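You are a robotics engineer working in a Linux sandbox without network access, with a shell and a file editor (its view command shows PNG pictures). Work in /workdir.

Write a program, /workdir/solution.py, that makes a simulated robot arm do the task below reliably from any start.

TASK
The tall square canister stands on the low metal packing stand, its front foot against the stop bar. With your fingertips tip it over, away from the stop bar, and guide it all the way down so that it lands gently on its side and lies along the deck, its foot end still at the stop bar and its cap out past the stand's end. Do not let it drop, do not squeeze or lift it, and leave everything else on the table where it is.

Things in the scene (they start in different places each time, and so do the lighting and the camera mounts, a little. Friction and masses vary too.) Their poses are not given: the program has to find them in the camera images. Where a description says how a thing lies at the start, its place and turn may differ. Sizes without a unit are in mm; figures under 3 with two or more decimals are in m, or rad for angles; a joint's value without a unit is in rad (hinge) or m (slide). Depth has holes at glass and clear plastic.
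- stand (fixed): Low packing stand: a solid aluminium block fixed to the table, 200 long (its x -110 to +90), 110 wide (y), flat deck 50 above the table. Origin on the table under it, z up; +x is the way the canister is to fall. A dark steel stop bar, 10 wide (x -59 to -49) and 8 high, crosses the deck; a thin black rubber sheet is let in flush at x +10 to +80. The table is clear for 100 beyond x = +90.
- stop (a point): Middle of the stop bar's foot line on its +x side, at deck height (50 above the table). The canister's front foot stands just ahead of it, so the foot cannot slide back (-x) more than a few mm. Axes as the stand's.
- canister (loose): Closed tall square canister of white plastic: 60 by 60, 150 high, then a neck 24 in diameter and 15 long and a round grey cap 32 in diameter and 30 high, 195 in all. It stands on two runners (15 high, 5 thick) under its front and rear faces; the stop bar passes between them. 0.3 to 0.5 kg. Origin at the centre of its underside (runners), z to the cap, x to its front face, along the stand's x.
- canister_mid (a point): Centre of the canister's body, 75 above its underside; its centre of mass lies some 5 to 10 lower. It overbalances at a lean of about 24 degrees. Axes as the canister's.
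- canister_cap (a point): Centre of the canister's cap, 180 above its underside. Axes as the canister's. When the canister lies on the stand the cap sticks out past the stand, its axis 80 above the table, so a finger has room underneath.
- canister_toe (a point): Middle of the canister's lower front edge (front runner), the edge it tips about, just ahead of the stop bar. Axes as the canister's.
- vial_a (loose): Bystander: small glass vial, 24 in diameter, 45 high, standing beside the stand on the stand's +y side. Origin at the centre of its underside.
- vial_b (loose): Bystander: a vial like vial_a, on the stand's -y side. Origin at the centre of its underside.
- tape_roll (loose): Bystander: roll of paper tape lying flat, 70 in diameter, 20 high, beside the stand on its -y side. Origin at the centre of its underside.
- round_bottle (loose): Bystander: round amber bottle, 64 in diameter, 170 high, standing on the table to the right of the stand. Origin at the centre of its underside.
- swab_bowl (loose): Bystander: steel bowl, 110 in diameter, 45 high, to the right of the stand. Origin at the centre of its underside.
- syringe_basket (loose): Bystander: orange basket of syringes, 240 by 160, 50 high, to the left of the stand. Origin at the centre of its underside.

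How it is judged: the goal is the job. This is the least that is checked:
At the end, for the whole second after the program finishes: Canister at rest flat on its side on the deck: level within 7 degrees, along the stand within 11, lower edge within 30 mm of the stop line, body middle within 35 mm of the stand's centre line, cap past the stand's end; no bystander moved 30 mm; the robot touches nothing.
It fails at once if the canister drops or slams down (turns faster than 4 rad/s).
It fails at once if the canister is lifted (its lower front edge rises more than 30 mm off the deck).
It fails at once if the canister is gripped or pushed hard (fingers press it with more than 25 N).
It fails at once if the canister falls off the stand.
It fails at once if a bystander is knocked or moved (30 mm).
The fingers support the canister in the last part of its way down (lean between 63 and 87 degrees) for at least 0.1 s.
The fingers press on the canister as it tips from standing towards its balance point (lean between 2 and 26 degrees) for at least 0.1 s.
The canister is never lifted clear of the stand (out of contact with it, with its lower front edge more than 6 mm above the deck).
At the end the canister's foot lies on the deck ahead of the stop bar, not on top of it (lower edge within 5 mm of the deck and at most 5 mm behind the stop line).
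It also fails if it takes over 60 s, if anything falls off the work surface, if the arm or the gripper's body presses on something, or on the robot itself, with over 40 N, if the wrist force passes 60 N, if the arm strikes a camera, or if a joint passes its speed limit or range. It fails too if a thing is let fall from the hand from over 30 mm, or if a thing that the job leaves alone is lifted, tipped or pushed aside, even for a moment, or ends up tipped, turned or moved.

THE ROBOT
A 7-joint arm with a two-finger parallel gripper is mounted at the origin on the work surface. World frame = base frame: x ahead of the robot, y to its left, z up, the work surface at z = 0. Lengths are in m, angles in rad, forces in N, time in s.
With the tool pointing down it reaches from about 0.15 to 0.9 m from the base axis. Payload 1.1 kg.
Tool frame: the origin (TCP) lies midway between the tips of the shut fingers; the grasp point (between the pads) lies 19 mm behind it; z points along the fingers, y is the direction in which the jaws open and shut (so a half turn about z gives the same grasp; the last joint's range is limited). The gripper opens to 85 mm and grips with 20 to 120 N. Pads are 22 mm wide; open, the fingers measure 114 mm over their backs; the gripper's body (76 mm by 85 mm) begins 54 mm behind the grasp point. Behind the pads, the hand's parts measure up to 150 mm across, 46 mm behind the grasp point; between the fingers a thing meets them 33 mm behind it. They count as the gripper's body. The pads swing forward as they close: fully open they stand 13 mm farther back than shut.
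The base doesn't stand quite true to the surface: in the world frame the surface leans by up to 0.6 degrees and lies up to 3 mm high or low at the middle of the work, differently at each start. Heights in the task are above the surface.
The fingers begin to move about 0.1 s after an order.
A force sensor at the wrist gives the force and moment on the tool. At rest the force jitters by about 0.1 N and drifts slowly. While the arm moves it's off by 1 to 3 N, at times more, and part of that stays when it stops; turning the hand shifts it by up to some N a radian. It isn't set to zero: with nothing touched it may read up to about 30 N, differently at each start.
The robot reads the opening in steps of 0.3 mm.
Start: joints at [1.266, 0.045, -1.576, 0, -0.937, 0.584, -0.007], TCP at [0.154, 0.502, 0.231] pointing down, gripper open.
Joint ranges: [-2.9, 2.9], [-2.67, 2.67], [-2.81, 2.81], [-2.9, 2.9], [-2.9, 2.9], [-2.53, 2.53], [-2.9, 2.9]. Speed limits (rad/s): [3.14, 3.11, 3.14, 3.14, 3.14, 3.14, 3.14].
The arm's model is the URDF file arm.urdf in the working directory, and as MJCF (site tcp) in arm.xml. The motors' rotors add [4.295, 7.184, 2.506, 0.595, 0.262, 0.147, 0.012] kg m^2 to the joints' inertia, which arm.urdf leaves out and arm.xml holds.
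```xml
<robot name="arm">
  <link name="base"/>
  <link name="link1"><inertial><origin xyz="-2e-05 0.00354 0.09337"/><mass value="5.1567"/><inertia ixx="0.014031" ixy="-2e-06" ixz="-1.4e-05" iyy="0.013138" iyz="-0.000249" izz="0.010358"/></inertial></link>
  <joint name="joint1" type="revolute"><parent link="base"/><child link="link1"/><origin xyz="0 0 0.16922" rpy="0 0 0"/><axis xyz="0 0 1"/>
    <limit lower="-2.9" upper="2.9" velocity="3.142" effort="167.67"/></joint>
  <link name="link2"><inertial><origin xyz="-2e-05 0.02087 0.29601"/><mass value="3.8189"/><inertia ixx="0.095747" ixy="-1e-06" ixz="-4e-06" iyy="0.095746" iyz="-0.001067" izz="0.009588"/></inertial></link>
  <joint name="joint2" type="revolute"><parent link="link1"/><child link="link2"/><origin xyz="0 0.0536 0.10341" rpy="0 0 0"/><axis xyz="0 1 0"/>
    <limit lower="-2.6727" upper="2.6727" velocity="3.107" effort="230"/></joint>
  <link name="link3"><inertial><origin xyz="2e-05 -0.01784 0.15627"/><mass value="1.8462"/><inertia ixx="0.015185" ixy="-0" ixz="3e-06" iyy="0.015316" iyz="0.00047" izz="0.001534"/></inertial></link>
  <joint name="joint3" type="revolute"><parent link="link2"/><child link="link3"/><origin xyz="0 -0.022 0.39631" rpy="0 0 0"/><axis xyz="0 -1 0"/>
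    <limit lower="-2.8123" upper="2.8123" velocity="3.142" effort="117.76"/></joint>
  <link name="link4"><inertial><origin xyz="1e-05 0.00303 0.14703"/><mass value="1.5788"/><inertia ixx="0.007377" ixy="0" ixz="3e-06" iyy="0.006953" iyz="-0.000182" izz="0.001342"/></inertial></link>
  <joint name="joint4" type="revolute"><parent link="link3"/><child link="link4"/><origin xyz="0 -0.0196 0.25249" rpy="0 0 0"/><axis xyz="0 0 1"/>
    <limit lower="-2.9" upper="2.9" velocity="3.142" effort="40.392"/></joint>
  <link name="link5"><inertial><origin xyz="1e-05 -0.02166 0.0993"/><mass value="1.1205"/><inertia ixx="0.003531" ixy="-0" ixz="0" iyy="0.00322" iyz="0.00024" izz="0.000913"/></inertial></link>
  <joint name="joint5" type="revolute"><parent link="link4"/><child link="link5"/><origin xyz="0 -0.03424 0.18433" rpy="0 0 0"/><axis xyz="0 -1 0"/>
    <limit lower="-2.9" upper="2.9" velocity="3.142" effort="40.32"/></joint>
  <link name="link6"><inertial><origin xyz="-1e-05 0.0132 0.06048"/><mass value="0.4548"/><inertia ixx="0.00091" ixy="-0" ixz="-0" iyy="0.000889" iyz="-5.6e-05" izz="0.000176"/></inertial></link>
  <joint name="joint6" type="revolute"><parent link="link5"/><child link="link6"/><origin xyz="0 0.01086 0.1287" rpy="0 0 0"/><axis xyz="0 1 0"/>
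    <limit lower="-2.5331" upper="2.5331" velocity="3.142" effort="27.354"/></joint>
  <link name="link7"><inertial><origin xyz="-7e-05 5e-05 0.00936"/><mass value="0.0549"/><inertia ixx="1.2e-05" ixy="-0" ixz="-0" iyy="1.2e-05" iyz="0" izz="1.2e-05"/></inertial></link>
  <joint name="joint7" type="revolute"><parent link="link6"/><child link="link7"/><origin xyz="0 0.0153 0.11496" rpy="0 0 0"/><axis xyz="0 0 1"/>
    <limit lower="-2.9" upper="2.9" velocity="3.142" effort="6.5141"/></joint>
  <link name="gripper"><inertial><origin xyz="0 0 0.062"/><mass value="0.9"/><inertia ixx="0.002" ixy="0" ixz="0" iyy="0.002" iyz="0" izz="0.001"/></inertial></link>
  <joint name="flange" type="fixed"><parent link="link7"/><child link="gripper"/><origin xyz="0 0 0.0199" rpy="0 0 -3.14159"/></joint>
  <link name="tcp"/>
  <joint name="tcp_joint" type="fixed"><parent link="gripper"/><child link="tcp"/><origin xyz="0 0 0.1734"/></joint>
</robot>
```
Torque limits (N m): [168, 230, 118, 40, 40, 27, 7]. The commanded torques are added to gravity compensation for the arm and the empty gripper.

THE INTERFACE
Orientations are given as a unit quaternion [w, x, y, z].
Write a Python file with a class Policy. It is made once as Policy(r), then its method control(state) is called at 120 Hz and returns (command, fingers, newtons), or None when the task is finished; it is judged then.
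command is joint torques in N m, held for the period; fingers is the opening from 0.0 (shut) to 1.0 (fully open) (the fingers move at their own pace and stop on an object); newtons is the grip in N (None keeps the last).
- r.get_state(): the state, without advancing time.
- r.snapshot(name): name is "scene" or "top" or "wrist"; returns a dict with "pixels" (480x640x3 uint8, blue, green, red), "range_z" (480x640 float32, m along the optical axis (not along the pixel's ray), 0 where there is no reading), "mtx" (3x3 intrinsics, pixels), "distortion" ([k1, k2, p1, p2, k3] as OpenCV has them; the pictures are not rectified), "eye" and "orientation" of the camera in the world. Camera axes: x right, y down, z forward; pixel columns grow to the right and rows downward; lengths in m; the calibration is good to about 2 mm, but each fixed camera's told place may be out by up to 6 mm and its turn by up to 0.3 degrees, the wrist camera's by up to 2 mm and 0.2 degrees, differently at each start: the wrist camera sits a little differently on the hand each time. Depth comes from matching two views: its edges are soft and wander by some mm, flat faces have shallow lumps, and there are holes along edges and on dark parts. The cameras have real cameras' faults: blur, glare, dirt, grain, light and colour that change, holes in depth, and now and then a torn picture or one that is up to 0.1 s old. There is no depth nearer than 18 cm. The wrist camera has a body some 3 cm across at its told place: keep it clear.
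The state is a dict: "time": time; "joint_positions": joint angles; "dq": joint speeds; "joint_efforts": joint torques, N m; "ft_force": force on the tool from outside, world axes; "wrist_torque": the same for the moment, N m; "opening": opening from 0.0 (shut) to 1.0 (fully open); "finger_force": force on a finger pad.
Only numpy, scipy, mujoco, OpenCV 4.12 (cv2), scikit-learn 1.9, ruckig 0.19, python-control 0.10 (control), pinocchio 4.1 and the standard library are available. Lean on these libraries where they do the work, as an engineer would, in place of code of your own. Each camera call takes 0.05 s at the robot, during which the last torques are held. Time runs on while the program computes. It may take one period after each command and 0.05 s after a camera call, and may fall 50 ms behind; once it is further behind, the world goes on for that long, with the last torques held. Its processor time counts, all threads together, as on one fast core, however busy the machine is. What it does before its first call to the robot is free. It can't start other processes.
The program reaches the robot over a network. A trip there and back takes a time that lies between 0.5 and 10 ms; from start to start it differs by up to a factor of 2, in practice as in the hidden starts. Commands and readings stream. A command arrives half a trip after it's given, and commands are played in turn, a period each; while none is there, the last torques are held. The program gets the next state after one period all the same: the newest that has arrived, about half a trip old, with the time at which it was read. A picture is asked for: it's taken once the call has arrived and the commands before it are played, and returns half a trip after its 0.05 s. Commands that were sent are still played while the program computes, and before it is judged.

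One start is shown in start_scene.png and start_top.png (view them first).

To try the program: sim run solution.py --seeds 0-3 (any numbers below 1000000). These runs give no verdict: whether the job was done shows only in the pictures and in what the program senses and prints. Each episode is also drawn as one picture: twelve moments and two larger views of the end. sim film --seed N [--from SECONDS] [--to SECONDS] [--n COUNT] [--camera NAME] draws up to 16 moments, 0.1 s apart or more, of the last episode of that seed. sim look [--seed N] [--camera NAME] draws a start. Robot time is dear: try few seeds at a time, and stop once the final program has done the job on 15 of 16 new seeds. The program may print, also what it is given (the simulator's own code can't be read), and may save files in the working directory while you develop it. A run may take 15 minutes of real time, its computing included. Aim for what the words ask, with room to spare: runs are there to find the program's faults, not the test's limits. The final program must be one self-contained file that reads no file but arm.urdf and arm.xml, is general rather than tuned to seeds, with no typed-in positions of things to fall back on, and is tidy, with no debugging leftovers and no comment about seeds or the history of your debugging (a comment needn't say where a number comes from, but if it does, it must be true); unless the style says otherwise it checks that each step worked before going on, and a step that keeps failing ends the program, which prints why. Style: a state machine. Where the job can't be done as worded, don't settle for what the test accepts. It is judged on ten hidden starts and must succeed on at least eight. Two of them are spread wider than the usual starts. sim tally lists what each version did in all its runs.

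View /workdir/start_scene.png

View /workdir/start_top.png

```bash
cd /workdir; ls -la; cat arm.xml; sim --help; sim run --help; nproc
```

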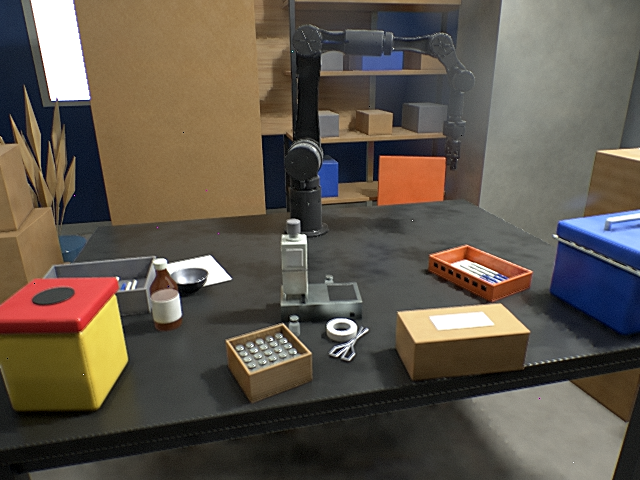

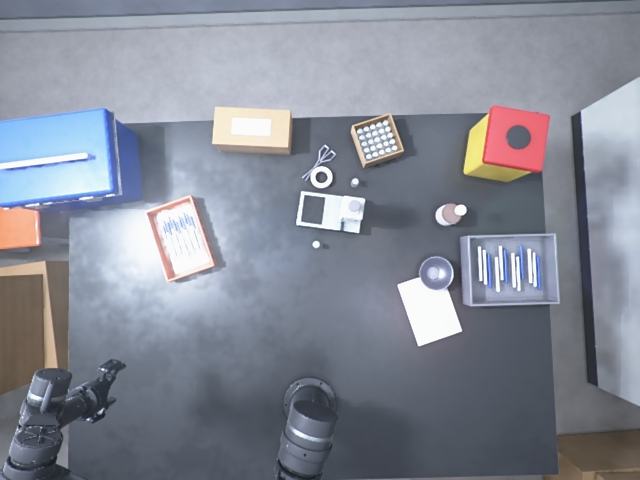

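```text
total 768
drwxr-xr-x  3 agent agent   4096 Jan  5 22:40 .
drwxr-xr-x 23 root  root    4096 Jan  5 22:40 ..
-rw-r--r--  1 agent agent   3468 Jan  1  1970 arm.urdf
-rw-r--r--  1 agent agent   2405 Jan  1  1970 arm.xml
drwxr-xr-x  2 agent agent   4096 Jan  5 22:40 pics
-rw-r--r--  1 agent agent 474426 Jan  1  1970 start_scene.png
-rw-r--r--  1 agent agent 288205 Jan  1  1970 start_top.png
<mujoco model="arm">
  <compiler angle="radian" eulerseq="XYZ"/>
  <worldbody>
    <body name="link1" pos="0 0 0.16922" euler="0 0 0">
      <joint name="joint1" axis="0 0 1" range="-2.9 2.9" armature="4.3"/>
      <inertial pos="-2e-05 0.00354 0.09337" mass="5.1567" fullinertia="0.014031 0.013138 0.010358 -2e-06 -1.4e-05 -0.000249"/>
      <body name="link2" pos="0 0.0536 0.10341" euler="0 0 0">
        <joint name="joint2" axis="0 1 0" range="-2.6727 2.6727" armature="7.18"/>
        <inertial pos="-2e-05 0.02087 0.29601" mass="3.8189" fullinertia="0.095747 0.095746 0.009588 -1e-06 -4e-06 -0.001067"/>
        <body name="link3" pos="0 -0.022 0.39631" euler="0 0 0">
          <joint name="joint3" axis="0 -1 0" range="-2.8123 2.8123" armature="2.51"/>
          <inertial pos="2e-05 -0.01784 0.15627" mass="1.8462" fullinertia="0.015185 0.015316 0.001534 -0 3e-06 0.00047"/>
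          <body name="link4" pos="0 -0.0196 0.25249" euler="0 0 0">
            <joint name="joint4" axis="0 0 1" range="-2.9 2.9" armature="0.595"/>
            <inertial pos="1e-05 0.00303 0.14703" mass="1.5788" fullinertia="0.007377 0.006953 0.001342 0 3e-06 -0.000182"/>
            <body name="link5" pos="0 -0.03424 0.18433" euler="0 0 0">
              <joint name="joint5" axis="0 -1 0" range="-2.9 2.9" armature="0.262"/>
              <inertial pos="1e-05 -0.02166 0.0993" mass="1.1205" fullinertia="0.003531 0.00322 0.000913 -0 0 0.00024"/>
              <body name="link6" pos="0 0.01086 0.1287" euler="0 0 0">
                <joint name="joint6" axis="0 1 0" range="-2.5331 2.5331" armature="0.147"/>
                <inertial pos="-1e-05 0.0132 0.06048" mass="0.4548" fullinertia="0.00091 0.000889 0.000176 -0 -0 -5.6e-05"/>
                <body name="link7" pos="0 0.0153 0.11496" euler="0 0 0">
                  <joint name="joint7" axis="0 0 1" range="-2.9 2.9" armature="0.0121"/>
                  <inertial pos="-7e-05 5e-05 0.00936" mass="0.0549" fullinertia="1.2e-05 1.2e-05 1.2e-05 -0 -0 0"/>
                  <body name="gripper" pos="0 0 0.0199" euler="0 0 -3.14159">
                    <inertial pos="0 0 0.062" mass="0.9" diaginertia="0.002 0.002 0.001"/>
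                    <site name="tcp" pos="0 0 0.1734"/>
                  </body>
                </body>
              </body>
            </body>
          </body>
        </body>
      </body>
    </body>
  </worldbody>
</mujoco>usage: sim [-h] {run,look,film,tally} ...

positional arguments:
  {run,look,film,tally}

options:
  -h, --help            show this help message and exit
usage: sim run [-h] [--seeds SEEDS] [--film] program

positional arguments:
  program

options:
  -h, --help     show this help message and exit
  --seeds SEEDS
  --film
4
```

```bash
cd /workdir; sim look --help; sim film --help; for s in 1 2 3; do sim look --seed $s --camera top; done; sim look --seed 1 --camera wrist; sim look --seed 1; ls pics; sim tally
```

```text
usage: sim look [-h] [--seed SEED] [--camera CAMERA]

options:
  -h, --help       show this help message and exit
  --seed SEED
  --camera CAMERA
usage: sim film [-h] [--seed SEED] [--from START] [--to STOP] [--n N]
                [--camera CAMERA]

options:
  -h, --help       show this help message and exit
  --seed SEED
  --from START
  --to STOP
  --n N
  --camera CAMERA
picture: /workdir/pics/look_1.png
picture: /workdir/pics/look_2.png
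picture: /workdir/pics/look_3.png
picture: /workdir/pics/look_4.png
picture: /workdir/pics/look_5.png
look_1.png
look_2.png
look_3.png
look_4.png
look_5.png
no runs yet
```

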